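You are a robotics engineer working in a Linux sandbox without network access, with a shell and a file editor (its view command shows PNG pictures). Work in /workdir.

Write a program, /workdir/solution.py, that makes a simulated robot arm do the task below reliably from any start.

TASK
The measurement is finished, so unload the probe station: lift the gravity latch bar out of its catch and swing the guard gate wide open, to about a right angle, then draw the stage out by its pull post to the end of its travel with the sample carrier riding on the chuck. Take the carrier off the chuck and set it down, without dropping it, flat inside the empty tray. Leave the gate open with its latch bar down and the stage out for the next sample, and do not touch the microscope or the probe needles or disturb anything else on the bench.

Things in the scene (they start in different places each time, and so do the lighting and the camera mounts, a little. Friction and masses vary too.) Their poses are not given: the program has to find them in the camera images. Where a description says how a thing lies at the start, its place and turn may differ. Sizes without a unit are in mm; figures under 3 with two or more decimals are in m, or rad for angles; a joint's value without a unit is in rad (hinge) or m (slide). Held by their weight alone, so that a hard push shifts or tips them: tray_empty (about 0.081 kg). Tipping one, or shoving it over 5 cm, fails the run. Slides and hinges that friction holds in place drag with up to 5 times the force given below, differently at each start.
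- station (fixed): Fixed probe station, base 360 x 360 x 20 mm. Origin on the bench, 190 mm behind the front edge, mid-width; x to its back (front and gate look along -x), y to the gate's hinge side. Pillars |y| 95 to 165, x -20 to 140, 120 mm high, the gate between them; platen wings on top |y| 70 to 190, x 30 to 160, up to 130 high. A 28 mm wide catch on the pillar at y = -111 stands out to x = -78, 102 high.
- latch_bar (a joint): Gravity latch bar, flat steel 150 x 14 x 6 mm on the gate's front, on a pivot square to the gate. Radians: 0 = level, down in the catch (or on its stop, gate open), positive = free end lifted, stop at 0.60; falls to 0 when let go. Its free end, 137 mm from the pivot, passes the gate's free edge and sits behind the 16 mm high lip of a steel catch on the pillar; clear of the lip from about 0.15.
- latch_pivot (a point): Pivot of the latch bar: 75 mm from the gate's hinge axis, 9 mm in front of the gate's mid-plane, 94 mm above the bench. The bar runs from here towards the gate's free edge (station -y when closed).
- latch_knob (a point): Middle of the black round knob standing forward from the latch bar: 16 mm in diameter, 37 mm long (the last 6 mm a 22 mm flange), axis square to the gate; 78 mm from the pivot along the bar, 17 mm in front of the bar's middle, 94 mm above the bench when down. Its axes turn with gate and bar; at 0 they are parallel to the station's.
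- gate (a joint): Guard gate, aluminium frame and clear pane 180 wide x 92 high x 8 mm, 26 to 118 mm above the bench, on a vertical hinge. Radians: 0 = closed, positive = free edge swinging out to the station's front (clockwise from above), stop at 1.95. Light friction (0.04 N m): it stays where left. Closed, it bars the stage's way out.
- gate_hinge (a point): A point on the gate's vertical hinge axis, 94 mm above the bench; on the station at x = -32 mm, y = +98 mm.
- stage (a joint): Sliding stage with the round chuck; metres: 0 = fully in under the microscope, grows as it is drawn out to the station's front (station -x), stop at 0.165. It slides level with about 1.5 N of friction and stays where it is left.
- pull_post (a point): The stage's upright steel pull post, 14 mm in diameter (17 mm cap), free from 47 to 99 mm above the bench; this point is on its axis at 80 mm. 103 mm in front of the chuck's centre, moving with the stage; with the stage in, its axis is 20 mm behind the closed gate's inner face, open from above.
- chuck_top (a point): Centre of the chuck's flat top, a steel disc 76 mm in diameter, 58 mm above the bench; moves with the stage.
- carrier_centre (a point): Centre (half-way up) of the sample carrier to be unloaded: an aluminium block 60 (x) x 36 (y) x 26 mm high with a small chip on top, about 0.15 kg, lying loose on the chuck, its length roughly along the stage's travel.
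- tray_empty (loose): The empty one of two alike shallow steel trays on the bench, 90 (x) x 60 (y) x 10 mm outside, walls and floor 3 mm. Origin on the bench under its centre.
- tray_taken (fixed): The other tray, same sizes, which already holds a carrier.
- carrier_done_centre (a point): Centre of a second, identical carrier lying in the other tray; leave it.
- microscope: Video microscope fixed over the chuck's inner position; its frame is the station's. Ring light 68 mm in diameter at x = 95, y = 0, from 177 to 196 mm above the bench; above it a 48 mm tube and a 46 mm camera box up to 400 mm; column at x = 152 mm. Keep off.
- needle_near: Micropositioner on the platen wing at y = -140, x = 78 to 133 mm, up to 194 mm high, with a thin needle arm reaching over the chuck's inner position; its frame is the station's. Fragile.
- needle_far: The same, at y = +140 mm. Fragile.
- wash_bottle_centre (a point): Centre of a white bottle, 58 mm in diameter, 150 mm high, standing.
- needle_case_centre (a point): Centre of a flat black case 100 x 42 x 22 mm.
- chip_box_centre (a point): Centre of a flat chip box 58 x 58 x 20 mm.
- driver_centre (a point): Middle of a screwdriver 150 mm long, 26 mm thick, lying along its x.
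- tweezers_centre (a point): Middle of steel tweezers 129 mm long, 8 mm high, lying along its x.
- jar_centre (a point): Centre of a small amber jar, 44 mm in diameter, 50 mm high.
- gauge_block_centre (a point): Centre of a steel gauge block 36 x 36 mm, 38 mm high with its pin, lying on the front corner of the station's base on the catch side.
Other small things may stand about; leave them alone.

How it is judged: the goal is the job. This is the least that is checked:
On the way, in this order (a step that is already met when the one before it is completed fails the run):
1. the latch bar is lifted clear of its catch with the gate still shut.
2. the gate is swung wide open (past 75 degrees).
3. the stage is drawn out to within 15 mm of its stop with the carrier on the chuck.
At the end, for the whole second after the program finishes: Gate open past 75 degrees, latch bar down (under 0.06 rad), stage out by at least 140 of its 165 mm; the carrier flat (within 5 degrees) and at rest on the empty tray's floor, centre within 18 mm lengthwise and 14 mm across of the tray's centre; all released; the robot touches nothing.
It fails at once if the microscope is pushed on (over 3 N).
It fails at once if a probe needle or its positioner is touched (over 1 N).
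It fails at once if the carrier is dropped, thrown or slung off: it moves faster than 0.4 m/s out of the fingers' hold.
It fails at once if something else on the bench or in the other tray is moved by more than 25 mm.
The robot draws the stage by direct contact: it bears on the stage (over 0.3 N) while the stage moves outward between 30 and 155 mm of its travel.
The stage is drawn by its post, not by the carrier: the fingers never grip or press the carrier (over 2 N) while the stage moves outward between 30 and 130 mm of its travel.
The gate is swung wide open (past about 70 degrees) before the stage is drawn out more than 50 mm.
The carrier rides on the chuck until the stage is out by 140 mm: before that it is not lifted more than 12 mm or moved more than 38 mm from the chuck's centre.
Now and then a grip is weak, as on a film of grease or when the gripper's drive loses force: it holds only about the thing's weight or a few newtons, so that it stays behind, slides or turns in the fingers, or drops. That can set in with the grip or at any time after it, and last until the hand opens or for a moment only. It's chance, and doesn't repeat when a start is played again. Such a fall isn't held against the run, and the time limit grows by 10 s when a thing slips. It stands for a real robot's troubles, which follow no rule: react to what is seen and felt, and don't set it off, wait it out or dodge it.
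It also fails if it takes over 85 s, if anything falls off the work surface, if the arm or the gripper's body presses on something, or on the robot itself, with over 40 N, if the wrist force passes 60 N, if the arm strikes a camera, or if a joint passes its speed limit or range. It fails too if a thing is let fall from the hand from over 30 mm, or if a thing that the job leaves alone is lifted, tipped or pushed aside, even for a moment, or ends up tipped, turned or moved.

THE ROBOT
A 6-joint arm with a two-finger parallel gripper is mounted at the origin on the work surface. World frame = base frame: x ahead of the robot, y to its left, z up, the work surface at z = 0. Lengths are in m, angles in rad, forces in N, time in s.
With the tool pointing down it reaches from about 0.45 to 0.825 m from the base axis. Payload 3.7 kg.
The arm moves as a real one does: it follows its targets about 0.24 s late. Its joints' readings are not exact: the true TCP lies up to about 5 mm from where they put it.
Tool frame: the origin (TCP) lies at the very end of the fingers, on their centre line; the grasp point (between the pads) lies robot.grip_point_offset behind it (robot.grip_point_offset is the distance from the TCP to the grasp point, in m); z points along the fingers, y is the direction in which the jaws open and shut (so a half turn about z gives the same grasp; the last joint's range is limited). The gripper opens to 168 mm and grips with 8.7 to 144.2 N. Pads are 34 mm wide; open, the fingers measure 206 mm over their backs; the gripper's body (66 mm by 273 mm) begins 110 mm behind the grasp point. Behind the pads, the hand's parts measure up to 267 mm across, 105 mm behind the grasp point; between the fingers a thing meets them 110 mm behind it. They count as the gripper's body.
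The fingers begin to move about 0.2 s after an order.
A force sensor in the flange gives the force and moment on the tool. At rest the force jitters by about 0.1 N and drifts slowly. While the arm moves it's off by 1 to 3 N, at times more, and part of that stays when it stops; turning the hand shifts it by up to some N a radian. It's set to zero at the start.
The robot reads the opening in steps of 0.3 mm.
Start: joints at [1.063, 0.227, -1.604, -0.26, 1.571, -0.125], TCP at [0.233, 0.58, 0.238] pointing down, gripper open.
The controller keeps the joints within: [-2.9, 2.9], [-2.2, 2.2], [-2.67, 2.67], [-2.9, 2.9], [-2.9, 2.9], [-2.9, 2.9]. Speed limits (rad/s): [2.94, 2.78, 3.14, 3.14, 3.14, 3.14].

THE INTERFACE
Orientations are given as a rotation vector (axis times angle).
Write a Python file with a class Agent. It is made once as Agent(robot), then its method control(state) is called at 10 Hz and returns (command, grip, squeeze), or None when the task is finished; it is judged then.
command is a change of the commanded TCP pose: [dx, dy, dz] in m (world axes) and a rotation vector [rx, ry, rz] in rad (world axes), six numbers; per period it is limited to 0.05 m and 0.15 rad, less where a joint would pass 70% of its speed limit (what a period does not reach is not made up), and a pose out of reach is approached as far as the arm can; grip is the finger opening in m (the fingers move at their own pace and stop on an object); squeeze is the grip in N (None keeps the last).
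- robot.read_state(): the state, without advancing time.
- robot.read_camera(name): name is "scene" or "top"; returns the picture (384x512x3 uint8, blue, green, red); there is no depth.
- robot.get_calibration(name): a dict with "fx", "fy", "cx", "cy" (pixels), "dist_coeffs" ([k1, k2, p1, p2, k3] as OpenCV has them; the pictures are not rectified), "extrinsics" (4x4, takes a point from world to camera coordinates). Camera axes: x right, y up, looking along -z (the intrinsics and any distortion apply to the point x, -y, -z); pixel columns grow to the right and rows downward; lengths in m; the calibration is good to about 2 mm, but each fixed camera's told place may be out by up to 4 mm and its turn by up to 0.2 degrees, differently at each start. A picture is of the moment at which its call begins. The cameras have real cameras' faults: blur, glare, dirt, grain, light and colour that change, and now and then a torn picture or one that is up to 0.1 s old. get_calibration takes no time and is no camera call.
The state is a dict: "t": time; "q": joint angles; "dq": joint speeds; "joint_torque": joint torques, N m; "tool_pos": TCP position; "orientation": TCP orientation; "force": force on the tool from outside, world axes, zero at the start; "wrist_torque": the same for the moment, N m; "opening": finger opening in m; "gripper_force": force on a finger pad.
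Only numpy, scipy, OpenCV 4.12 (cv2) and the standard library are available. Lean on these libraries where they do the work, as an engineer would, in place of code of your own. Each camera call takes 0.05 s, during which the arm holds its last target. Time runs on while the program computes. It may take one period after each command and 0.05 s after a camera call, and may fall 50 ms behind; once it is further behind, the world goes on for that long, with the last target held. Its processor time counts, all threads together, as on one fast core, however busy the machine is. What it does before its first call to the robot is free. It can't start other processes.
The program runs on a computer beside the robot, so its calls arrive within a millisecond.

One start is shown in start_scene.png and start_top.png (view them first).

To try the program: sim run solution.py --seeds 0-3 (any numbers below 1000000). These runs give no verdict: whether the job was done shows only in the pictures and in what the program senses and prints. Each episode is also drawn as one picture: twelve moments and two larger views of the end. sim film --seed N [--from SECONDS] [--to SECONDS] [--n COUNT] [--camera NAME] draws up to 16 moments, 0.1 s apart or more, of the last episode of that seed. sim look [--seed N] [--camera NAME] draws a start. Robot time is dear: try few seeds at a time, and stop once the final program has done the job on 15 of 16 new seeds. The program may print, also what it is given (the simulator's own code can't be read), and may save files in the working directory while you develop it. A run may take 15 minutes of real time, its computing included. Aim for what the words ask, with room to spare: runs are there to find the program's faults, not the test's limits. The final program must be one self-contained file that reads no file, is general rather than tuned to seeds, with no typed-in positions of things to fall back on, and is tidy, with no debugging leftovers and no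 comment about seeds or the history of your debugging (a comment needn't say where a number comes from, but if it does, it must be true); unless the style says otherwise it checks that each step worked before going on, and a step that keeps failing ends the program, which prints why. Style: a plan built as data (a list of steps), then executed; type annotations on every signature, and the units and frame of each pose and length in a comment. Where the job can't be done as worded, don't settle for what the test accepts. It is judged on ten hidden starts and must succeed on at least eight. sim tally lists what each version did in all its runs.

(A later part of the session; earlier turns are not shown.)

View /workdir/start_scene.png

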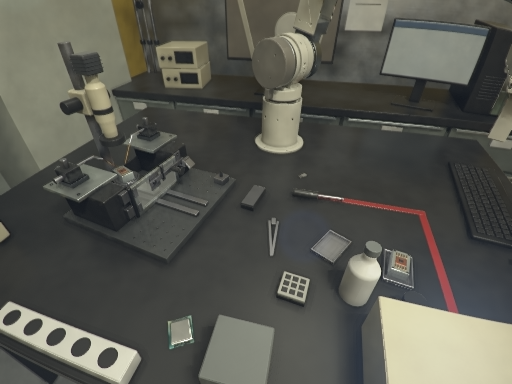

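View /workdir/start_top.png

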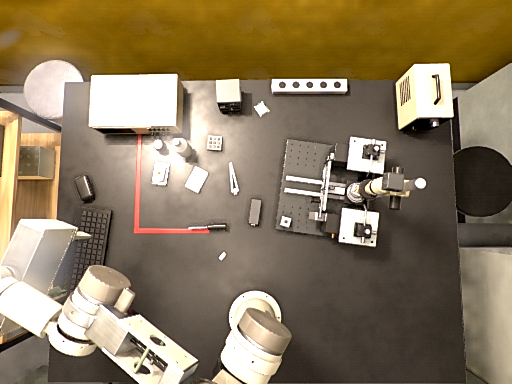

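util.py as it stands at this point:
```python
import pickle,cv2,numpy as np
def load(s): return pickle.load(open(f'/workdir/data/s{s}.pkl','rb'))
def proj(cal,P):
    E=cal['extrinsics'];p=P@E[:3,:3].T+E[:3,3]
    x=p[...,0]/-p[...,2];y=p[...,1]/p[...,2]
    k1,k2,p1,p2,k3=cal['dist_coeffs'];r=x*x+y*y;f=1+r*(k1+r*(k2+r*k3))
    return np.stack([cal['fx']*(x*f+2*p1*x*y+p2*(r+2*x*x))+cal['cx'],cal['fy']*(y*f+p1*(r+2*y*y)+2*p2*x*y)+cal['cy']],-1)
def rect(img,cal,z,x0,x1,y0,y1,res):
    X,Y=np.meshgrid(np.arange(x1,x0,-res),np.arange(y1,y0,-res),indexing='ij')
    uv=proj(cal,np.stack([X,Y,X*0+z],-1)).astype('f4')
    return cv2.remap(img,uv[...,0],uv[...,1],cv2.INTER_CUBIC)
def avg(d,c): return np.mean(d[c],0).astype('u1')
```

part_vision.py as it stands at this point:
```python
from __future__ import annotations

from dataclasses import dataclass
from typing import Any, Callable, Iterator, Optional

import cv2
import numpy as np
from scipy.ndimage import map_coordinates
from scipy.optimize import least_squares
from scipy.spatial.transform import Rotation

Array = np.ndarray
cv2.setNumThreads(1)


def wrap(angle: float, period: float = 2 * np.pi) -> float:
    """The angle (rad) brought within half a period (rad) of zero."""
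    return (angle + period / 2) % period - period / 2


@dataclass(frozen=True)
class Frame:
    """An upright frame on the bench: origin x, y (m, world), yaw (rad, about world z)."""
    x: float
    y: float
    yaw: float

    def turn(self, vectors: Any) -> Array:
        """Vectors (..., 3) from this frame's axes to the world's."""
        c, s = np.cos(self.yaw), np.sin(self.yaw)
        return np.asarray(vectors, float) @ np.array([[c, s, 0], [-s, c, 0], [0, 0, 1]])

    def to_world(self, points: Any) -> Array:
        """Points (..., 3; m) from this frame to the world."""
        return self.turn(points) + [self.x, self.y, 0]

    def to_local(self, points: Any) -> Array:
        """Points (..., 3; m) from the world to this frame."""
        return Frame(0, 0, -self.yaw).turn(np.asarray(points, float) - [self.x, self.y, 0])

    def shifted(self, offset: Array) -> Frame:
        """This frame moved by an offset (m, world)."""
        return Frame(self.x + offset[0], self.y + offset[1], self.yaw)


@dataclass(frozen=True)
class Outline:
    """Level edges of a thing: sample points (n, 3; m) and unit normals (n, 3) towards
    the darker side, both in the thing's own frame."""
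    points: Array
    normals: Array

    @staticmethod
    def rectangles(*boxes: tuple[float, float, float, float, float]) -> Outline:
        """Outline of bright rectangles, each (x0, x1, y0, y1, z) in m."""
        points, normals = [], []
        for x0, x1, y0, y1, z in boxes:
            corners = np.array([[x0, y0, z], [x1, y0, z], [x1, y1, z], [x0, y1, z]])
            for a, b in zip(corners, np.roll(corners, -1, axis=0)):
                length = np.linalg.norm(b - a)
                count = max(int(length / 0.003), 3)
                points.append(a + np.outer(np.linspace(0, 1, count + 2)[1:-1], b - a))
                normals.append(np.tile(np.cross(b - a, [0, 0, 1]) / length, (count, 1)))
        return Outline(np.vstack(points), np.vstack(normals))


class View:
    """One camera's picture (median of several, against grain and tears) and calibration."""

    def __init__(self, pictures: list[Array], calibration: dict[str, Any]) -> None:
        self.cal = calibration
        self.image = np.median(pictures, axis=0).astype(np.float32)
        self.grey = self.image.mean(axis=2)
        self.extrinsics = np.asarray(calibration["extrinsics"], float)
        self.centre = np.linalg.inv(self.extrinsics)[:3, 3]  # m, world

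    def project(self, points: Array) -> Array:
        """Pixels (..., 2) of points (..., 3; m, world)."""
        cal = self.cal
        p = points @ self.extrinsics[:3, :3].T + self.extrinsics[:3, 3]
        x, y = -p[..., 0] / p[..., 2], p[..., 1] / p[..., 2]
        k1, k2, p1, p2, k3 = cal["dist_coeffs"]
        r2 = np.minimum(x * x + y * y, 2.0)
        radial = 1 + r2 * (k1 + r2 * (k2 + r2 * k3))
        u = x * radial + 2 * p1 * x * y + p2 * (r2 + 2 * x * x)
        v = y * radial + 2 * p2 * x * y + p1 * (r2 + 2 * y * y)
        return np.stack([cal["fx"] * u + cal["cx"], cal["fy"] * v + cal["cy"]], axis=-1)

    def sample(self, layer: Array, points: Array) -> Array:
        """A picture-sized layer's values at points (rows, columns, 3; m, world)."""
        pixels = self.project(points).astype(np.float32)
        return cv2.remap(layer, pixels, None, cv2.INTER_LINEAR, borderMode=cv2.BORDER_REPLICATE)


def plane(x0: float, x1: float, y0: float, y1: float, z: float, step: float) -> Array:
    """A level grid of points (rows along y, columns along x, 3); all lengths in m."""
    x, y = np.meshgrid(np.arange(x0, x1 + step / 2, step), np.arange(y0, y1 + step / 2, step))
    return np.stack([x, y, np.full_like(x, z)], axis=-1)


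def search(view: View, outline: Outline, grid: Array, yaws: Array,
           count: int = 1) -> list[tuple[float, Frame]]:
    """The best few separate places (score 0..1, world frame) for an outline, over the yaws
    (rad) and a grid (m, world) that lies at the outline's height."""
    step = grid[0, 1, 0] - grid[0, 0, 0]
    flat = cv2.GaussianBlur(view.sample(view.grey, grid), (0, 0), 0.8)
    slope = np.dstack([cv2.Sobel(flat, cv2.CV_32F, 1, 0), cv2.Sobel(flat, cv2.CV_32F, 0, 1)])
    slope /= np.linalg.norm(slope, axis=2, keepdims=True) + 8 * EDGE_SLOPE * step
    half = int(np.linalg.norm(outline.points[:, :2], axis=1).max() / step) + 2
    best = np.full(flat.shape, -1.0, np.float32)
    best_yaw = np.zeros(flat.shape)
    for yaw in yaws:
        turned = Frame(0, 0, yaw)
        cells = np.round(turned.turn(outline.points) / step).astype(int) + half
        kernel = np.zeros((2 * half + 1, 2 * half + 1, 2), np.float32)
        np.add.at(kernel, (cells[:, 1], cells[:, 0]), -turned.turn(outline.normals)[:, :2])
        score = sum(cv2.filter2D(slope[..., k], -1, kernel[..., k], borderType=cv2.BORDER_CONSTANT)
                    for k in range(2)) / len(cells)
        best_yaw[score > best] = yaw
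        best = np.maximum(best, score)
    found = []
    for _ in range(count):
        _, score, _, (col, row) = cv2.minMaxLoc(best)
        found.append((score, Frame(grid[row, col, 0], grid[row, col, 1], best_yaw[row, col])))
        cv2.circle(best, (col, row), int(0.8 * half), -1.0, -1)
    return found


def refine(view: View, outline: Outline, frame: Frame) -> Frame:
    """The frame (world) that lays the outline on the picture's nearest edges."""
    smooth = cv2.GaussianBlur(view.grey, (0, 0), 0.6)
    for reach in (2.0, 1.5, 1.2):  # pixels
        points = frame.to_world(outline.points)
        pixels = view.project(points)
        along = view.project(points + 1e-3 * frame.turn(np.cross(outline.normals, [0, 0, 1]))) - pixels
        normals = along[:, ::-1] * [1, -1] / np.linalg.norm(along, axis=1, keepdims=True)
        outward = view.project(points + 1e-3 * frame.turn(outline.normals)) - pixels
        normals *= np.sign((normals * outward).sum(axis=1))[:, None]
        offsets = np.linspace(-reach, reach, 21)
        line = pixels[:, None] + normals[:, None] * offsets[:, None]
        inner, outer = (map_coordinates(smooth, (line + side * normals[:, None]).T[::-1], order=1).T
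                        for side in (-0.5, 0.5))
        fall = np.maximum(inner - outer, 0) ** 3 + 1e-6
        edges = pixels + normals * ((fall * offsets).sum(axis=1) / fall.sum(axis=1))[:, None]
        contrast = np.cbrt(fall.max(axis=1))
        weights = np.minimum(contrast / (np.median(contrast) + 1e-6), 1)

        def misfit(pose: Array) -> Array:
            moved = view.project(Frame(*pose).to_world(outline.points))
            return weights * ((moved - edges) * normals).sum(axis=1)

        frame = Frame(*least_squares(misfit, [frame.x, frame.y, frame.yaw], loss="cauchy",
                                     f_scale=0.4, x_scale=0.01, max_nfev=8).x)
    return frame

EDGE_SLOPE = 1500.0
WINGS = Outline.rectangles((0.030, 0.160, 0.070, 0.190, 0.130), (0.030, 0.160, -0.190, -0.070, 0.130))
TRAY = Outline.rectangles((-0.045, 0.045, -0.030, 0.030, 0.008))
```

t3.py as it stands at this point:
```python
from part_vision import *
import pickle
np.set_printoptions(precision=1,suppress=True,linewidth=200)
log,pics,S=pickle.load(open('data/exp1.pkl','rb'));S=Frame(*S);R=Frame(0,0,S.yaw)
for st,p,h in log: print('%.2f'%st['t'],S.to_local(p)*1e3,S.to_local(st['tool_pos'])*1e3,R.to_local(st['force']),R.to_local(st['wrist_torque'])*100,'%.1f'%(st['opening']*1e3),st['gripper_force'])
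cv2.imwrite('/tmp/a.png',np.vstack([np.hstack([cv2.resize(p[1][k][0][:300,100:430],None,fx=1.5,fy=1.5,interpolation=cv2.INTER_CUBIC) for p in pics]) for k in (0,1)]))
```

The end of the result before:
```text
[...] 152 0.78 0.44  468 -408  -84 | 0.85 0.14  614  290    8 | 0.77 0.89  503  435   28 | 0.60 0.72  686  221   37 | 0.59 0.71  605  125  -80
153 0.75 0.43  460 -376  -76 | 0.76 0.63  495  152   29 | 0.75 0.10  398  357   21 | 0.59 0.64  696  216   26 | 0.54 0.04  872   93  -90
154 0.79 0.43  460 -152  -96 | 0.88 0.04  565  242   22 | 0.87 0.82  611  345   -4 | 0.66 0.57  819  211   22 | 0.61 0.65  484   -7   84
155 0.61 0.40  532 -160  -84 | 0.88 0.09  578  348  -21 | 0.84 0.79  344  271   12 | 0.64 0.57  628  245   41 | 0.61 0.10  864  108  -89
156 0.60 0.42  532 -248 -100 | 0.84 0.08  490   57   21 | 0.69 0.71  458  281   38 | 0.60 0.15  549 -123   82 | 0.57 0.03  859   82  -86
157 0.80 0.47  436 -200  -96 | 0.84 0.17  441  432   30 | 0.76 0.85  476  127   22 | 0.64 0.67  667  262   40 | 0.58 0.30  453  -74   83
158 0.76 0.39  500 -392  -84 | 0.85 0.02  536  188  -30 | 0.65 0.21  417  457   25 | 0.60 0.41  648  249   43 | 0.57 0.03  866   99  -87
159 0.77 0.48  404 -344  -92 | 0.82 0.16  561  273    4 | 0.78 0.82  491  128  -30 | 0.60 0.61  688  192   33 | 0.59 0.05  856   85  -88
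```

```bash
cd /workdir; python3 - <<'E'
v=open('part_vision.py').read()
v=v[:v.index('EDGE_SLOPE = 1500')]
head,rest=v.split('def wrap(',1)
src='''"""Unload the probe station: unlatch and open the gate, draw the stage, move the carrier.

The cameras find the station, the trays and the bottle. Three light touches on the gate then
tie the station to the arm's own readings. The job is the list PLAN; each step checks its own
result, and names the recovery and the step to go on from if it fails.

Units: m, rad, s, N. Frames (all with z up from the bench):
  world    the robot's base.
  station  x to the station's back, y to the hinge side.
  gate     origin on the hinge; parallel to the station when the gate is shut.
  tray, carrier  origin under the centre, x along the length.
The hand always points down. Its heading is the world yaw of the tool's x axis, so the jaws
close square to the heading.
"""
'''+head.rstrip()+'''

# ---- The station (m; station frame unless said otherwise) ----
HINGE = np.array([-0.032, 0.098, 0.0])
GATE_TOP = 0.118
BAR_FRONT = -0.012  # gate frame, x of the latch bar's front face
PIVOT_Y = -0.075  # gate frame
KNOB_ARM = 0.078  # from the pivot along the bar
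KNOB_HEIGHT = 0.094
KNOB_WIDTH = 0.022  # over the flange, which is what the pads hold
POST_X = -0.008  # with the stage in
POST_WIDTH = 0.017  # over the cap, which is what the pads hold
POST_TO_CHUCK = 0.103
STAGE_TRAVEL = 0.165
CHUCK_TOP = 0.058
BASE_TOP = 0.020

# ---- Things on the bench (m) ----
CARRIER_LENGTH, CARRIER_WIDTH, CARRIER_HEIGHT = 0.060, 0.036, 0.026
TRAY_FLOOR = 0.003
BOTTLE_RADIUS, BOTTLE_HEIGHT = 0.029, 0.150

# ---- The robot ----
PERIOD = 0.1  # s
PAD_HALF_WIDTH = 0.017  # m, along the heading
FINGER_THICKNESS = 0.019  # m
BODY_HALF_SIZE = np.array([0.033, 0.137])  # m, along and across the heading
WRIST_RANGE = 2.7  # rad, of the last joint, with a margin

# ---- Choices ----
TRAVEL_HEIGHT = 0.190  # m, TCP above the bench: a held carrier clears the bottle
HOVER_HEIGHT = 0.140  # m, TCP above the bench: the fingers clear the gate
KNOB_GRIP_DEPTH = 0.017  # m, TCP below the knob's axis
POST_GRIP_HEIGHT = 0.075  # m, TCP above the bench
CARRIER_GRIP_HEIGHT = 0.013  # m, TCP above the carrier's underside: clear of the tray's rim
LATCH_LIFT = 0.36  # rad
GATE_OPEN = 1.62  # rad
BUMP_FORCE = 25.0  # N
ATTEMPTS = 4  # per step
EDGE_SLOPE = 1500.0  # grey levels per m at which an edge counts half


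class StepFailed(Exception):
    """A step's own check did not pass; the message says why."""


# ======================================================================== geometry

def wrap('''+rest.rstrip()+'''


def support(view: View, outline: Outline, frame: Frame) -> float:
    """How well (-1..1) the picture shows the outline at the frame (world)."""
    sides = outline.points + np.array([-0.003, 0.003])[:, None, None] * outline.normals
    inner, outer = view.sample(view.grey, frame.to_world(sides))
    return float(np.mean((inner - outer) / (np.abs(inner - outer) + 0.006 * EDGE_SLOPE)))


# The bright faces by which things are found, each in its own frame (m).
WINGS = Outline.rectangles((0.030, 0.160, 0.070, 0.190, 0.130), (0.030, 0.160, -0.190, -0.070, 0.130))
RAILS = Outline.rectangles((-0.174, -0.070, 0.016, 0.032, 0.029), (-0.174, -0.070, -0.032, -0.016, 0.029))
GATE = Outline.rectangles((-0.004, 0.004, -0.186, -0.010, GATE_TOP))
TRAY = Outline.rectangles((-0.045, 0.045, -0.030, 0.030, 0.008))


def gate_frame(station: Frame, angle: float) -> Frame:
    """The gate's frame (world) when it is open by the angle (rad)."""
    x, y, _ = station.to_world(HINGE)
    return Frame(x, y, station.yaw - angle)


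def find_station(top: View) -> Frame:
    """The station's frame (world, as the top camera has it)."""
    score, frame = search(top, WINGS, plane(0.1, 1.0, -0.8, 0.8, 0.130, 0.008),
                          np.radians(np.arange(-180, 0, 3)))[0]
    frame = refine(top, WINGS, frame)
    # The wings look the same from behind; the rails tell the front.
    x, y, _ = frame.to_world([0.190, 0, 0])
    frame = max(frame, Frame(x, y, frame.yaw + np.pi), key=lambda f: support(top, RAILS, f))
    if score < 0.4 or support(top, WINGS, frame) < 0.5:
        raise StepFailed("the station is not to be seen")
    return frame


def find_gate_angle(top: View, station: Frame) -> float:
    """How far (rad) the gate is open; the station's frame (world) is as that camera has it."""
    angles = np.arange(0, 1.96, 0.005)
    scores = np.array([support(top, GATE, gate_frame(station, a)) for a in angles])
    if scores.max() < 0.3:
        raise StepFailed("the gate is not to be seen")
    near = (np.abs(angles - angles[scores.argmax()]) < 0.04) & (scores > 0.7 * scores.max())
    return float(np.average(angles[near], weights=scores[near]))


def find_empty_tray(top: View) -> Frame:
    """The empty tray's frame (world, as the top camera has it): tray-shaped, and plain inside."""
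    blue = cv2.GaussianBlur(top.image[..., 0], (0, 0), 0.7)  # a carrier's orange chip is dark in it
    rated = []
    for score, frame in search(top, TRAY, plane(0.15, 0.85, -0.3, 0.7, 0.008, 0.004),
                               np.radians(np.arange(-90, 90, 5)), count=5):
        frame = refine(top, TRAY, frame)
        inside = top.sample(blue, frame.to_world(plane(-0.030, 0.030, -0.016, 0.016, 0.02, 0.002)))
        if np.hypot(frame.x, frame.y) < 0.825:  # within the arm's reach
            rated.append((score - 0.5 * (1 - inside.min() / np.percentile(inside, 75)), frame))
    rating, frame = max(rated, key=lambda pair: pair[0], default=(0.0, None))
    if rating < 0.55:
        raise StepFailed("no empty tray is to be seen")
    return frame


def find_bottle(views: list[View]) -> Array:
    """The foot (m, world) of the bottle: where all the views show its two sides and its cap."""
    def rate(feet: Array) -> Array:
        total = np.zeros(len(feet))
        for view in views:
            ahead = (feet - view.centre) * [1, 1, 0]
            ahead /= np.linalg.norm(ahead, axis=1, keepdims=True)
            aside = np.cross(ahead, [0, 0, 1])
            sides = [(z, BOTTLE_RADIUS, a) for z in (0.01, 0.035, 0.06, 0.085) for a in (-np.pi / 2, np.pi / 2)]
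            foot = [(0.003, BOTTLE_RADIUS, a) for a in (2.4, np.pi, -2.4)]
            cap = [(BOTTLE_HEIGHT, 0.014, a) for a in (-1.4, -0.7, 0.0, 0.7, 1.4)]
            smooth = cv2.GaussianBlur(view.grey, (0, 0), 0.7)
            for part in (sides + foot, cap):
                z, radius, angle = (np.array(column)[None, :, None] for column in zip(*part))
                outward = np.cos(angle) * ahead[:, None] + np.sin(angle) * aside[:, None]
                inner, outer = (view.sample(smooth, feet[:, None] + z * [0, 0, 1] + (radius + d) * outward)
                                for d in (-0.005, 0.005))
                step = (inner - outer) / (np.abs(inner - outer) + 0.01 * EDGE_SLOPE)
                total += np.abs(step.sum(axis=1))
        return total

    feet = plane(0.3, 0.9, -0.1, 0.6, 0.0, 0.006).reshape(-1, 3)
    return feet[rate(feet).argmax()]

#CARRIER

# ======================================================================== motion

Motion = Iterator[None]  # yields once per control period


def ease(fraction: float) -> float:
    """A smooth rise from 0 to 1 over fractions 0 to 1."""
    u = min(max(fraction, 0.0), 1.0)
    return u * u * (3 - 2 * u)


def eased(duration: float) -> list[float]:
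    """The eased progress (0..1) at each period of a move of that duration (s)."""
    count = max(int(np.ceil(duration / PERIOD)), 2)
    return [ease((i + 1) / count) for i in range(count)]


def pointing_down(heading: float) -> Rotation:
    """The tool's orientation (world) for a heading (rad)."""
    return Rotation.from_euler("xz", [np.pi, heading])


class Arm:
    """Keeps the arm's targets and turns them into commands. Positions are the TCP's, in m,
    world, as the arm's readings have them; headings are in rad."""

    def __init__(self, state: dict[str, Any]) -> None:
        self.state = state
        self.grip: float = state["opening"]  # m
        self.squeeze = 15.0  # N
        self.held_width: Optional[float] = None  # m, of the thing that should be in the fingers
        self.held_at = self.position  # where the TCP was when the thing was last felt
        self.take_reading_as_target()

    @property
    def position(self) -> Array:
        return np.array(self.state["tool_pos"])

    @property
    def force(self) -> Array:
        return np.array(self.state["force"])

    def take_reading_as_target(self) -> None:
        """With the arm at rest and free, its commanded pose is the one it reads."""
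        self.sent_turn = Rotation.from_rotvec(self.state["orientation"])
        axis = self.sent_turn.apply([1, 0, 0])
        self.heading = float(np.arctan2(axis[1], axis[0]))
        self.target = self.sent = self.position

    def command(self) -> tuple[Array, float, float]:
        """The change from the last commanded pose to the target, the grip and the squeeze."""
        turn = pointing_down(self.heading)
        change = np.r_[self.target - self.sent, (turn * self.sent_turn.inv()).as_rotvec()]
        self.sent, self.sent_turn = self.target, turn
        return change, self.grip, self.squeeze

    def nearest_heading(self, heading: float, position: Array, then_turn: float = 0.0) -> float:
        """Of the headings half a turn apart, the nearest that the wrist can take at the
        position, also after a further turn (rad)."""
        swing = np.arctan2(position[1], position[0]) - np.arctan2(self.target[1], self.target[0])
        nearest = wrap(heading - self.heading, np.pi)
        for turn in sorted((nearest - np.pi, nearest, nearest + np.pi), key=abs):
            wrist = self.state["q"][5] + swing - turn
            if max(abs(wrist), abs(wrist - then_turn)) < WRIST_RANGE:
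                return self.heading + turn
        raise StepFailed("the wrist cannot turn to the grip")

    def tick(self) -> Motion:
        """One period; fails if the thing that should be in the fingers has left them."""
        yield
        if self.held_width is not None:
            if self.state["opening"] < self.held_width - 0.005:
                self.held_width = None
                raise StepFailed("it slipped out of the fingers")
            self.held_at = self.position

    def wait(self, duration: float) -> Motion:
        """Hold the targets for a duration (s)."""
        for _ in range(round(duration / PERIOD)):
            yield from self.tick()

    def settle(self, tolerance: float = 0.002) -> Motion:
        """Wait until the arm is within a tolerance (m) of its target."""
        for _ in range(15):
            yield from self.tick()
            if np.linalg.norm(self.position - self.target) < tolerance and np.abs(self.state["dq"]).max() < 0.05:
                return
        raise StepFailed("the arm does not reach its target")

    def move(self, position: Array, heading: Optional[float] = None, speed: float = 0.22) -> Motion:
        """Go in a straight line at a mean speed (m/s); fails if the hand bumps into something."""
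        start, start_heading, rest = self.target, self.heading, self.force
        turn = 0.0 if heading is None else heading - start_heading
        distance = np.linalg.norm(position - start)
        for progress in eased(max(distance / speed, 2.4 * np.sqrt(distance), abs(turn) / 0.85)):
            self.target = start + progress * (position - start)
            self.heading = start_heading + progress * turn
            yield from self.tick()
            if np.linalg.norm(self.force - rest) > BUMP_FORCE:
                self.target = self.position - 0.003 * (position - start) / max(distance, 1e-6)
                raise StepFailed("the hand bumped into something")

    def move_to_height(self, z: float, speed: float = 0.22) -> Motion:
        """Go straight up or down to a height (m) at a mean speed (m/s)."""
        yield from self.move(np.array([self.target[0], self.target[1], z]), speed=speed)

    def touch(self, direction: Array, reach: float, speed: float, back_off: float = 0.003,
              threshold: float = 3.0) -> Generator[None, None, Array]:
        """Creep along a unit direction (world) at a speed (m/s) until something resists by the
        threshold (N), then draw back by back_off (m). Returns the position of contact; fails
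        if there is none within the reach (m)."""
        loads = [-self.force @ direction]
        for _ in range(int(reach / speed / PERIOD) + 3):
            self.target = self.target + speed * PERIOD * direction
            yield from self.tick()
            load = -self.force @ direction
            empty_pads_feel_it = self.held_width is None and self.state["gripper_force"] > 0.4
            if load - np.median(loads) > threshold or empty_pads_feel_it:
                contact = self.position
                self.target = self.target + ((contact - self.target) @ direction - back_off) * direction
                yield from self.wait(0.2)
                return contact
            loads.append(load)
        raise StepFailed("nothing was felt where something should be")

    def close_on(self, width: float, squeeze: float, slack: float = 0.003) -> Motion:
        """Grip with a squeeze (N); fails unless the fingers stop within slack of the width (m)."""
        self.grip, self.squeeze = 0.0, squeeze
        yield from self.wait(0.3)
        for _ in range(20):
            before = self.state["opening"]
            yield from self.tick()
            if abs(self.state["opening"] - before) < 2e-4:
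                break
        if abs(self.state["opening"] - width) > slack:
            raise StepFailed(f"the fingers stopped at {1e3 * self.state['opening']:.0f} mm, not {1e3 * width:.0f} mm")
        self.held_width = width

    def open_to(self, opening: float) -> Motion:
        """Let go, and wait until the fingers stand at the opening (m)."""
        self.grip, self.held_width = opening, None
        for _ in range(20):
            if abs(self.state["opening"] - opening) < 0.0015:
                return
            yield
        raise StepFailed("the fingers do not open")


# ======================================================================== the job

class Job:
    """What is known about the bench, and the steps that work on it. Frames kept here are in
    the world as the arm's readings have it, unless they are said to be a camera's."""

    def __init__(self, robot: Any, arm: Arm) -> None:
        self.robot, self.arm = robot, arm
        self.home, self.home_heading = arm.position, arm.heading  # m, rad; the bench is in view from here
        self.seen_station: dict[str, Frame] = {}  # as each camera has it
        self.station = self.seen_tray = Frame(0, 0, 0)  # set by survey; the tray as the top camera has it
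        self.bottle = np.zeros(3)  # m, world; set by survey
        self.bench_z = 0.0  # m, what the arm reads with its TCP on the bench
        self.gate_angle = 0.0  # rad
        self.stage_out = 0.0  # m

    # ---- helpers ----

    def look(self, camera: str) -> View:
        return View([self.robot.read_camera(camera) for _ in range(5)], self.robot.get_calibration(camera))

    def at(self, frame: Frame, x: float, y: float, z: float) -> Array:
        """The TCP target (m, world) for a point (m) in a frame."""
        return frame.to_world([x, y, z + self.bench_z])

    def from_top(self, frame: Frame) -> Frame:
        """A frame as the top camera has it, corrected by that camera's error at the station."""
        seen = self.seen_station["top"]
        return frame.shifted(np.array([self.station.x - seen.x, self.station.y - seen.y]))

    def correct_station(self, contact: Array, expected: Array, direction: Array) -> None:
        """Shift the station along a unit direction by the gap between where a touch was felt
        and where it was expected (m, world)."""
        error = (contact - expected) @ direction
        if abs(error) > 0.012:
            raise StepFailed(f"the touch came {1e3 * error:.0f} mm from where it was expected")
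        self.station = self.station.shifted(error * direction)
        self.bench_z += error * direction[2]

    def knob_target(self, gate_angle: float, latch_angle: float, gap: float = 0.004) -> Array:
        """The TCP target (m, world) that holds the knob at the gate's and the bar's angles (rad),
        with a gap (m) between the pads' edges and the bar."""
        return self.at(gate_frame(self.station, gate_angle), BAR_FRONT - PAD_HALF_WIDTH - gap,
                       PIVOT_Y - KNOB_ARM * np.cos(latch_angle),
                       KNOB_HEIGHT + KNOB_ARM * np.sin(latch_angle) - KNOB_GRIP_DEPTH)

    def above(self, position: Array, height: float) -> Array:
        """The TCP target (m, world) at a height (m) above the bench, over the position."""
        return np.array([position[0], position[1], height + self.bench_z])

    def rise(self, height: float) -> Motion:
        """Go straight up to a height (m) above the bench, if lower than that."""
        if self.arm.target[2] < height + self.bench_z - 0.001:
            yield from self.arm.move_to_height(height + self.bench_z)

    def travel(self, position: Array, heading: float) -> Motion:
        """Go to a position (m, world) and heading (rad) by way of the station's front, where
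        the wide hand can turn without coming near the microscope."""
        here, there = self.station.to_local([self.arm.target, position])
        turning_x = -0.130
        if abs(heading - self.arm.heading) > 0.05:
            if here[0] > turning_x:
                yield from self.arm.move(self.station.to_world([turning_x, here[1], here[2]]))
            if there[0] > turning_x:
                yield from self.arm.move(self.station.to_world([turning_x, there[1], there[2]]), heading)
        yield from self.arm.move(position, heading)

    def stand_aside(self) -> Motion:
        """Take the arm out of the cameras' view of the station's front."""
        front = self.station.to_world([-0.070, 0, 0])
        bearing = np.arctan2(front[1], front[0]) + 0.6
        yield from self.rise(HOVER_HEIGHT + 0.04)
        yield from self.arm.move(np.array([0.55 * np.cos(bearing), 0.55 * np.sin(bearing), TRAVEL_HEIGHT]))
        yield from self.arm.wait(0.3)

    # ---- steps ----

    def survey(self) -> Motion:
        """Find the station, the empty tray and the bottle."""
        top, scene = self.look("top"), self.look("scene")
        a = find_station(top)
        b = refine(scene, WINGS, refine(scene, WINGS, a))
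        if np.hypot(a.x - b.x, a.y - b.y) > 0.020 or abs(a.yaw - b.yaw) > 0.03:
            b = a
        self.seen_station = {"top": a, "scene": b}
        self.station = Frame((a.x + b.x) / 2, (a.y + b.y) / 2, 0.7 * a.yaw + 0.3 * b.yaw)
        self.seen_tray = find_empty_tray(top)
        self.bottle = find_bottle([top, scene])
        yield

    def feel_gate_top(self) -> Motion:
        """Touch the top of the gate with the shut fingers: gives the true height."""
        arm, down = self.arm, np.array([0.0, 0.0, -1.0])
        expected = self.at(self.station, HINGE[0] - 0.004, -0.040, GATE_TOP)
        arm.grip = 0.0
        yield from self.travel(self.above(expected, TRAVEL_HEIGHT),
                               arm.nearest_heading(self.station.yaw, expected, -GATE_OPEN))
        yield from arm.move(expected - 0.008 * down)
        yield from arm.settle()
        contact = yield from arm.touch(down, 0.020, 0.004, back_off=0.006)
        self.correct_station(contact, expected, down)

    def feel_knob_side(self) -> Motion:
        """Touch the side of the knob's flange: gives the station's true y."""
        arm, towards = self.arm, self.station.turn([0, -1, 0])
        y = HINGE[1] + PIVOT_Y - KNOB_ARM + KNOB_WIDTH / 2 + FINGER_THICKNESS
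        expected = self.at(self.station, -0.080, y, KNOB_HEIGHT - 0.010)
        start = expected - 0.013 * towards
        yield from self.rise(GATE_TOP + 0.006)
        yield from arm.move(self.above(start, GATE_TOP + 0.008))
        yield from arm.move(start)
        yield from arm.settle()
        contact = yield from arm.touch(towards, 0.026, 0.009, back_off=0.004)
        self.correct_station(contact, expected, towards)

    def feel_latch_bar(self) -> Motion:
        """With the fingers astride the knob, touch the latch bar: gives the station's true x."""
        arm, towards = self.arm, self.station.turn([1, 0, 0])
        expected = self.knob_target(0.0, 0.0, gap=0.0)
        start = expected - 0.013 * towards
        yield from self.rise(GATE_TOP)
        arm.grip = KNOB_WIDTH + 0.012
        yield from arm.move(self.above(start, GATE_TOP))
        yield from arm.open_to(arm.grip)
        yield from arm.move(start)
        yield from arm.settle()
        contact = yield from arm.touch(towards, 0.026, 0.008, back_off=0.004)
        self.correct_station(contact, expected, towards)

    def grip_knob(self) -> Motion:
        yield from self.arm.move(self.knob_target(self.gate_angle, 0.0))
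        yield from self.arm.settle(0.001)
        yield from self.arm.close_on(KNOB_WIDTH, 15.0)

    def lift_latch(self) -> Motion:
        """Carry the knob up round the bar's pivot; it worked if the knob is still held."""
        for progress in eased(1.2):
            self.arm.target = self.knob_target(self.gate_angle, progress * self.latch_angle(self.gate_angle))
            yield from self.arm.tick()
        yield from self.arm.wait(0.4)

    @staticmethod
    def latch_angle(gate_angle: float) -> float:
        """How high (rad) to hold the bar: up until the gate (rad) is past the catch, then
        all but down on its stop."""
        return LATCH_LIFT + (0.03 - LATCH_LIFT) * ease((gate_angle - 0.4) / 0.8)

    def swing_gate(self) -> Motion:
        """Carry the knob round the hinge, giving way to pull along the gate."""
        arm, start = self.arm, self.gate_angle
        start_heading, rest, give = arm.heading, arm.force, 0.0  # give: m, along the gate
        for progress in eased(1.5 + 2.0 * abs(GATE_OPEN - start)) + [1.0] * 5:
            angle = start + progress * (GATE_OPEN - start)
            gate = gate_frame(self.station, angle)
            arm.target = self.knob_target(angle, self.latch_angle(angle)) + gate.turn([0, give, 0])
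            arm.heading = start_heading - (angle - start)
            yield from arm.tick()
            load = Frame(0, 0, gate.yaw).to_local(arm.force - rest)
            give += 3e-5 * (load[1] - np.clip(load[1], -3.0, 3.0))
            if abs(load[0]) > 14.0 or np.linalg.norm(load) > 1.4 * BUMP_FORCE:
                arm.target = arm.position
                raise StepFailed("the gate resists")
        self.gate_angle = GATE_OPEN

    def release_knob(self) -> Motion:
        yield from self.arm.open_to(KNOB_WIDTH + 0.014)
        yield from self.rise(HOVER_HEIGHT)

    def grip_post(self) -> Motion:
        arm = self.arm
        post = self.at(self.station, POST_X - self.stage_out, 0.0, POST_GRIP_HEIGHT)
        arm.grip = POST_WIDTH + 0.020
        yield from self.travel(self.above(post, HOVER_HEIGHT), arm.nearest_heading(self.station.yaw, post))
        yield from arm.move(post, speed=0.08)
        yield from arm.settle()
        yield from arm.close_on(POST_WIDTH, 30.0, slack=0.004)

    def draw_stage(self) -> Motion:
        """Pull the post to just short of the stop, then on until the stop is felt."""
        arm, outward = self.arm, self.station.turn([-1, 0, 0])
        yield from arm.move(arm.target + max(STAGE_TRAVEL - 0.010 - self.stage_out, 0.0) * outward, speed=0.06)
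        yield from arm.wait(0.2)
        contact = yield from arm.touch(outward, 0.040, 0.007, back_off=0.0005, threshold=9.0)
        if POST_X - self.station.to_local(contact)[0] < STAGE_TRAVEL - 0.006:
            raise StepFailed("the stage stopped short of its end")
        self.stage_out = STAGE_TRAVEL

    def release_post(self) -> Motion:
        yield from self.arm.open_to(POST_WIDTH + 0.014)
        yield from self.stand_aside()

#STEPS

    # ---- recoveries ----

    def pause(self) -> Motion:
        yield from self.arm.wait(0.5)

    def withdraw(self) -> Motion:
        yield from self.arm.wait(0.4)
        yield from self.rise(HOVER_HEIGHT)

    def return_to_knob(self) -> Motion:
        """Let go, see how far the gate is open, and put the fingers astride the knob again."""
        arm = self.arm
        yield from arm.open_to(KNOB_WIDTH + 0.012)
        yield from self.stand_aside()
        angle = find_gate_angle(self.look("top"), self.seen_station["top"])
        self.gate_angle = angle if angle > 0.03 else 0.0
        start = self.knob_target(self.gate_angle, 0.0, gap=0.009)
        heading = arm.nearest_heading(self.station.yaw - self.gate_angle, start, self.gate_angle - GATE_OPEN)
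        yield from self.travel(self.above(start, TRAVEL_HEIGHT), heading)
        yield from arm.move(start, speed=0.08)

    def return_to_post(self) -> Motion:
        """Let go; a post that slid out of the pads did so at their rear edge."""
        arm = self.arm
        if arm.grip == 0.0 and arm.held_at[2] < self.bench_z + POST_GRIP_HEIGHT + 0.005:
            lag = PAD_HALF_WIDTH if arm.held_width is None else 0.0
            out = POST_X - self.station.to_local(arm.held_at)[0] - lag
            self.stage_out = float(np.clip(out, 0.0, STAGE_TRAVEL))
        yield from arm.open_to(POST_WIDTH + 0.020)
        yield from self.withdraw()


@dataclass(frozen=True)
class Step:
    """An action, and what to do if it fails: a recovery, then the action to go on from."""
    action: Callable[[Job], Motion]
    recovery: Callable[[Job], Motion]
    resume_at: Callable[[Job], Motion]


PLAN = [
    Step(Job.survey, Job.pause, Job.survey),
    Step(Job.feel_gate_top, Job.withdraw, Job.feel_gate_top),
    Step(Job.feel_knob_side, Job.withdraw, Job.feel_knob_side),
    Step(Job.feel_latch_bar, Job.withdraw, Job.feel_latch_bar),
    Step(Job.grip_knob, Job.return_to_knob, Job.grip_knob),
    Step(Job.lift_latch, Job.return_to_knob, Job.grip_knob),
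    Step(Job.swing_gate, Job.return_to_knob, Job.grip_knob),
    Step(Job.release_knob, Job.pause, Job.release_knob),
    Step(Job.grip_post, Job.return_to_post, Job.grip_post),
    Step(Job.draw_stage, Job.return_to_post, Job.grip_post),
    Step(Job.release_post, Job.pause, Job.release_post),
#PLAN
]


def execute(plan: list[Step], job: Job) -> Motion:
    """Run the plan; give up, saying why, when a step keeps failing or cannot be recovered from."""
    actions = [step.action for step in plan]
    failures = [0] * len(plan)
    index = 0
    while index < len(plan):
        step = plan[index]
        try:
            yield from step.action(job)
            index += 1
        except StepFailed as why:
            failures[index] += 1
            print(f"{job.arm.state['t']:.1f} s: {step.action.__name__} failed: {why}")
            if failures[index] >= ATTEMPTS:
                print(f"Giving up: {step.action.__name__} failed {ATTEMPTS} times.")
                return
            try:
                yield from step.recovery(job)
            except StepFailed as worse:
                print(f"Giving up: {step.recovery.__name__} failed: {worse}")
                return
            index = actions.index(step.resume_at)
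    print("Done: gate open, stage out, carrier in the tray.")


class Agent:
    def __init__(self, robot: Any) -> None:
        self.arm = Arm(robot.read_state())
        self.job = Job(robot, self.arm)
        self.run = execute(PLAN, self.job)

    def control(self, state: dict[str, Any]) -> Optional[tuple[Array, float, float]]:
        self.arm.state = state
        try:
            next(self.run)
        except StopIteration:
            return None
        return self.arm.command()
'''
src=src.replace("Callable, Iterator","Callable, Generator, Iterator")
open('solution.py','w').write(src)
E
cat > devtail.py <<'E'

import pickle as _pk, os as _os
_Agent=Agent
class Agent(_Agent):
    def __init__(s,robot):
        super().__init__(robot); s.f=open('/workdir/data/run_%d.pkl'%_os.getpid(),'wb'); s.name=None
        look=s.job.look
        def lk(c):
            v=look(c); s.put(('view',c,s.arm.state['t'],v.image.astype('u1'),v.cal)); return v
        s.job.look=lk; s.lk=lk
    def put(s,x): _pk.dump(x,s.f); s.f.flush()
    def control(s,st):
        out=super().control(st); j=s.job
        name=s.run.gi_yieldfrom.__name__ if s.run.gi_yieldfrom else 'end'
        T=lambda f:(f.x,f.y,f.yaw)
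        s.put(('st',name,st,s.arm.target,s.arm.heading,T(j.station),j.bench_z))
        if out is None:
            s.lk('top'); s.lk('scene')
        if name!=s.name:
            s.put(('job',{k:(T(v) if isinstance(v,Frame) else {a:T(b) for a,b in v.items()} if isinstance(v,dict) else v) for k,v in vars(j).items() if k not in('robot','arm','look') and not isinstance(v,(View,list)) and type(v).__module__ in('builtins','numpy') or isinstance(v,Frame)}))
            s.name=name
        return out
E
cat > dev.sh <<'E'
#!/bin/bash
cd /workdir; cat solution.py ${EXTRA:-/dev/null} devtail.py > dev.py
for s in "$@"; do rm -f data/run_*.pkl; sim run dev.py --seeds $s | grep -v '^1 run'; mv data/run_*.pkl data/r$s.pkl; done
E
chmod +x dev.sh
cat > rl.py <<'E'
import pickle,sys,numpy as np
from solution import *
np.set_printoptions(precision=1,suppress=True,linewidth=200)
def rd(s):
    f=open(f'/workdir/data/r{s}.pkl','rb');o=[]
    while 1:
        try:o.append(pickle.load(f))
        except EOFError:return o
def views(s): return [(x[1],x[2],View([x[3]],x[4])) for x in rd(s) if x[0]=='view']
def job(s): return [x[1] for x in rd(s) if x[0]=='job'][-1]
if __name__=='__main__':
    L=[x for x in rd(sys.argv[1]) if x[0]=='st']; S=Frame(*L[-1][5]); R=Frame(0,0,S.yaw)
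    if len(sys.argv)>2:
        for _,n,st,p,h,_,_ in L:
            if n in sys.argv[2:]: print(n[:8],'%.1f'%st['t'],S.to_local(p)*1e3,S.to_local(st['tool_pos'])*1e3,R.to_local(st['force']),'%.1f %.1f'%(st['opening']*1e3,st['gripper_force']))
    else:
        import itertools
        for n,g in itertools.groupby(L,lambda x:x[1]):
            g=list(g); print('%-18s t %.1f maxF %.1f open %.1f'%(n,g[0][2]['t'],max(np.linalg.norm(x[2]['force']) for x in g),g[-1][2]['opening']*1e3),'qmax',np.abs([x[2]['q'] for x in g]).max(0))
        j=job(sys.argv[1])
        for c,f in j['seen_station'].items(): print(c,'err',R.to_local([S.x-f[0],S.y-f[1],0])*1e3,'%.2f'%np.degrees(f[2]))
        print('bench_z %.1f'%(j['bench_z']*1e3), 'station',np.array([S.x,S.y])*1e3)
E
cat > t5.py <<'E'
from solution import *
from util import load
import time
o=[]
for s in list(range(8))+[105,114,134,155,158]:
    d=load(s); T,C=[View(d[c],d[c+'_cal']) for c in('top','scene')]
    t=time.process_time(); f=find_station(T); tr=find_empty_tray(T); b=find_bottle([T,C]); t=time.process_time()-t
    g=refine(C,WINGS,refine(C,WINGS,f))
    print(s,'%.2f %.2f %.2f gate %.3f'%(support(T,WINGS,f),support(T,RAILS,f),support(C,WINGS,g),find_gate_angle(T,f)),np.round([f.x-g.x,f.y-g.y,f.yaw-g.yaw],4),b,'%.2f'%t)
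    ims=[]
    for V,sl in((T,np.s_[100:265,105:270]),(C,np.s_[175:340,250:415])):
        a=cv2.resize(V.image[sl],None,fx=2,fy=2).astype('u1')
        c=np.linspace(0,6.28,20); ring=np.c_[np.cos(c),np.sin(c),0*c]
        for p in np.vstack([V.project(tr.to_world(TRAY.points[::3])),V.project(b+.029*ring),V.project(b+.014*ring+[0,0,.15])]):
            cv2.circle(a,(int((p[0]-sl[1].start)*2+1),int((p[1]-sl[0].start)*2+1)),1,(0,0,255),-1)
        ims.append(a)
    o.append(np.vstack(ims))
o.append(o[0]*0)
cv2.imwrite('/tmp/a.png',np.vstack([np.hstack(o[:7]),np.hstack(o[7:])]))
E
python3 t5.py
```

View /tmp/a.png

```text
0 0.92 0.86 0.59 gate 0.009 [ 0.0074  0.0019 -0.0032] [0.654 0.272 0.   ] 0.42
1 0.93 0.89 0.37 gate 0.007 [-0.007   0.0021  0.0028] [0.648 0.242 0.   ] 0.42
2 0.92 0.87 0.62 gate 0.012 [-0.0001 -0.0097 -0.0038] [0.702 0.212 0.   ] 0.43
3 0.94 0.87 0.57 gate 0.007 [-0.0019 -0.0056  0.0006] [0.528 0.344 0.   ] 0.42
4 0.94 0.86 0.65 gate 0.007 [-0.004  -0.0019 -0.0006] [0.702 0.23  0.   ] 0.42
5 0.86 0.89 0.65 gate 0.007 [-0.0034 -0.001  -0.0105] [0.678 0.242 0.   ] 0.42
6 0.93 0.88 0.65 gate 0.007 [-0.0039 -0.0041  0.0071] [0.672 0.236 0.   ] 0.42
7 0.94 0.89 0.59 gate 0.007 [-0.0013 -0.0044  0.0057] [0.684 0.218 0.   ] 0.41
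105 0.95 0.88 0.51 gate 0.007 [ 0.0091  0.0139 -0.0024] [0.564 0.404 0.   ] 0.41
114 0.94 0.89 0.49 gate 0.009 [-0.0031 -0.0067  0.0026] [0.708 0.2   0.   ] 0.40
134 0.72 0.88 0.62 gate 0.007 [-0.0005 -0.0066 -0.0081] [0.648 0.266 0.   ] 0.40
155 0.79 0.88 0.53 gate 0.007 [-0.0034  0.0001 -0.0033] [0.636 0.23  0.   ] 0.40
158 0.92 0.87 0.46 gate 0.010 [-0.0029 -0.0044 -0.0045] [0.648 0.242 0.   ] 0.40
```

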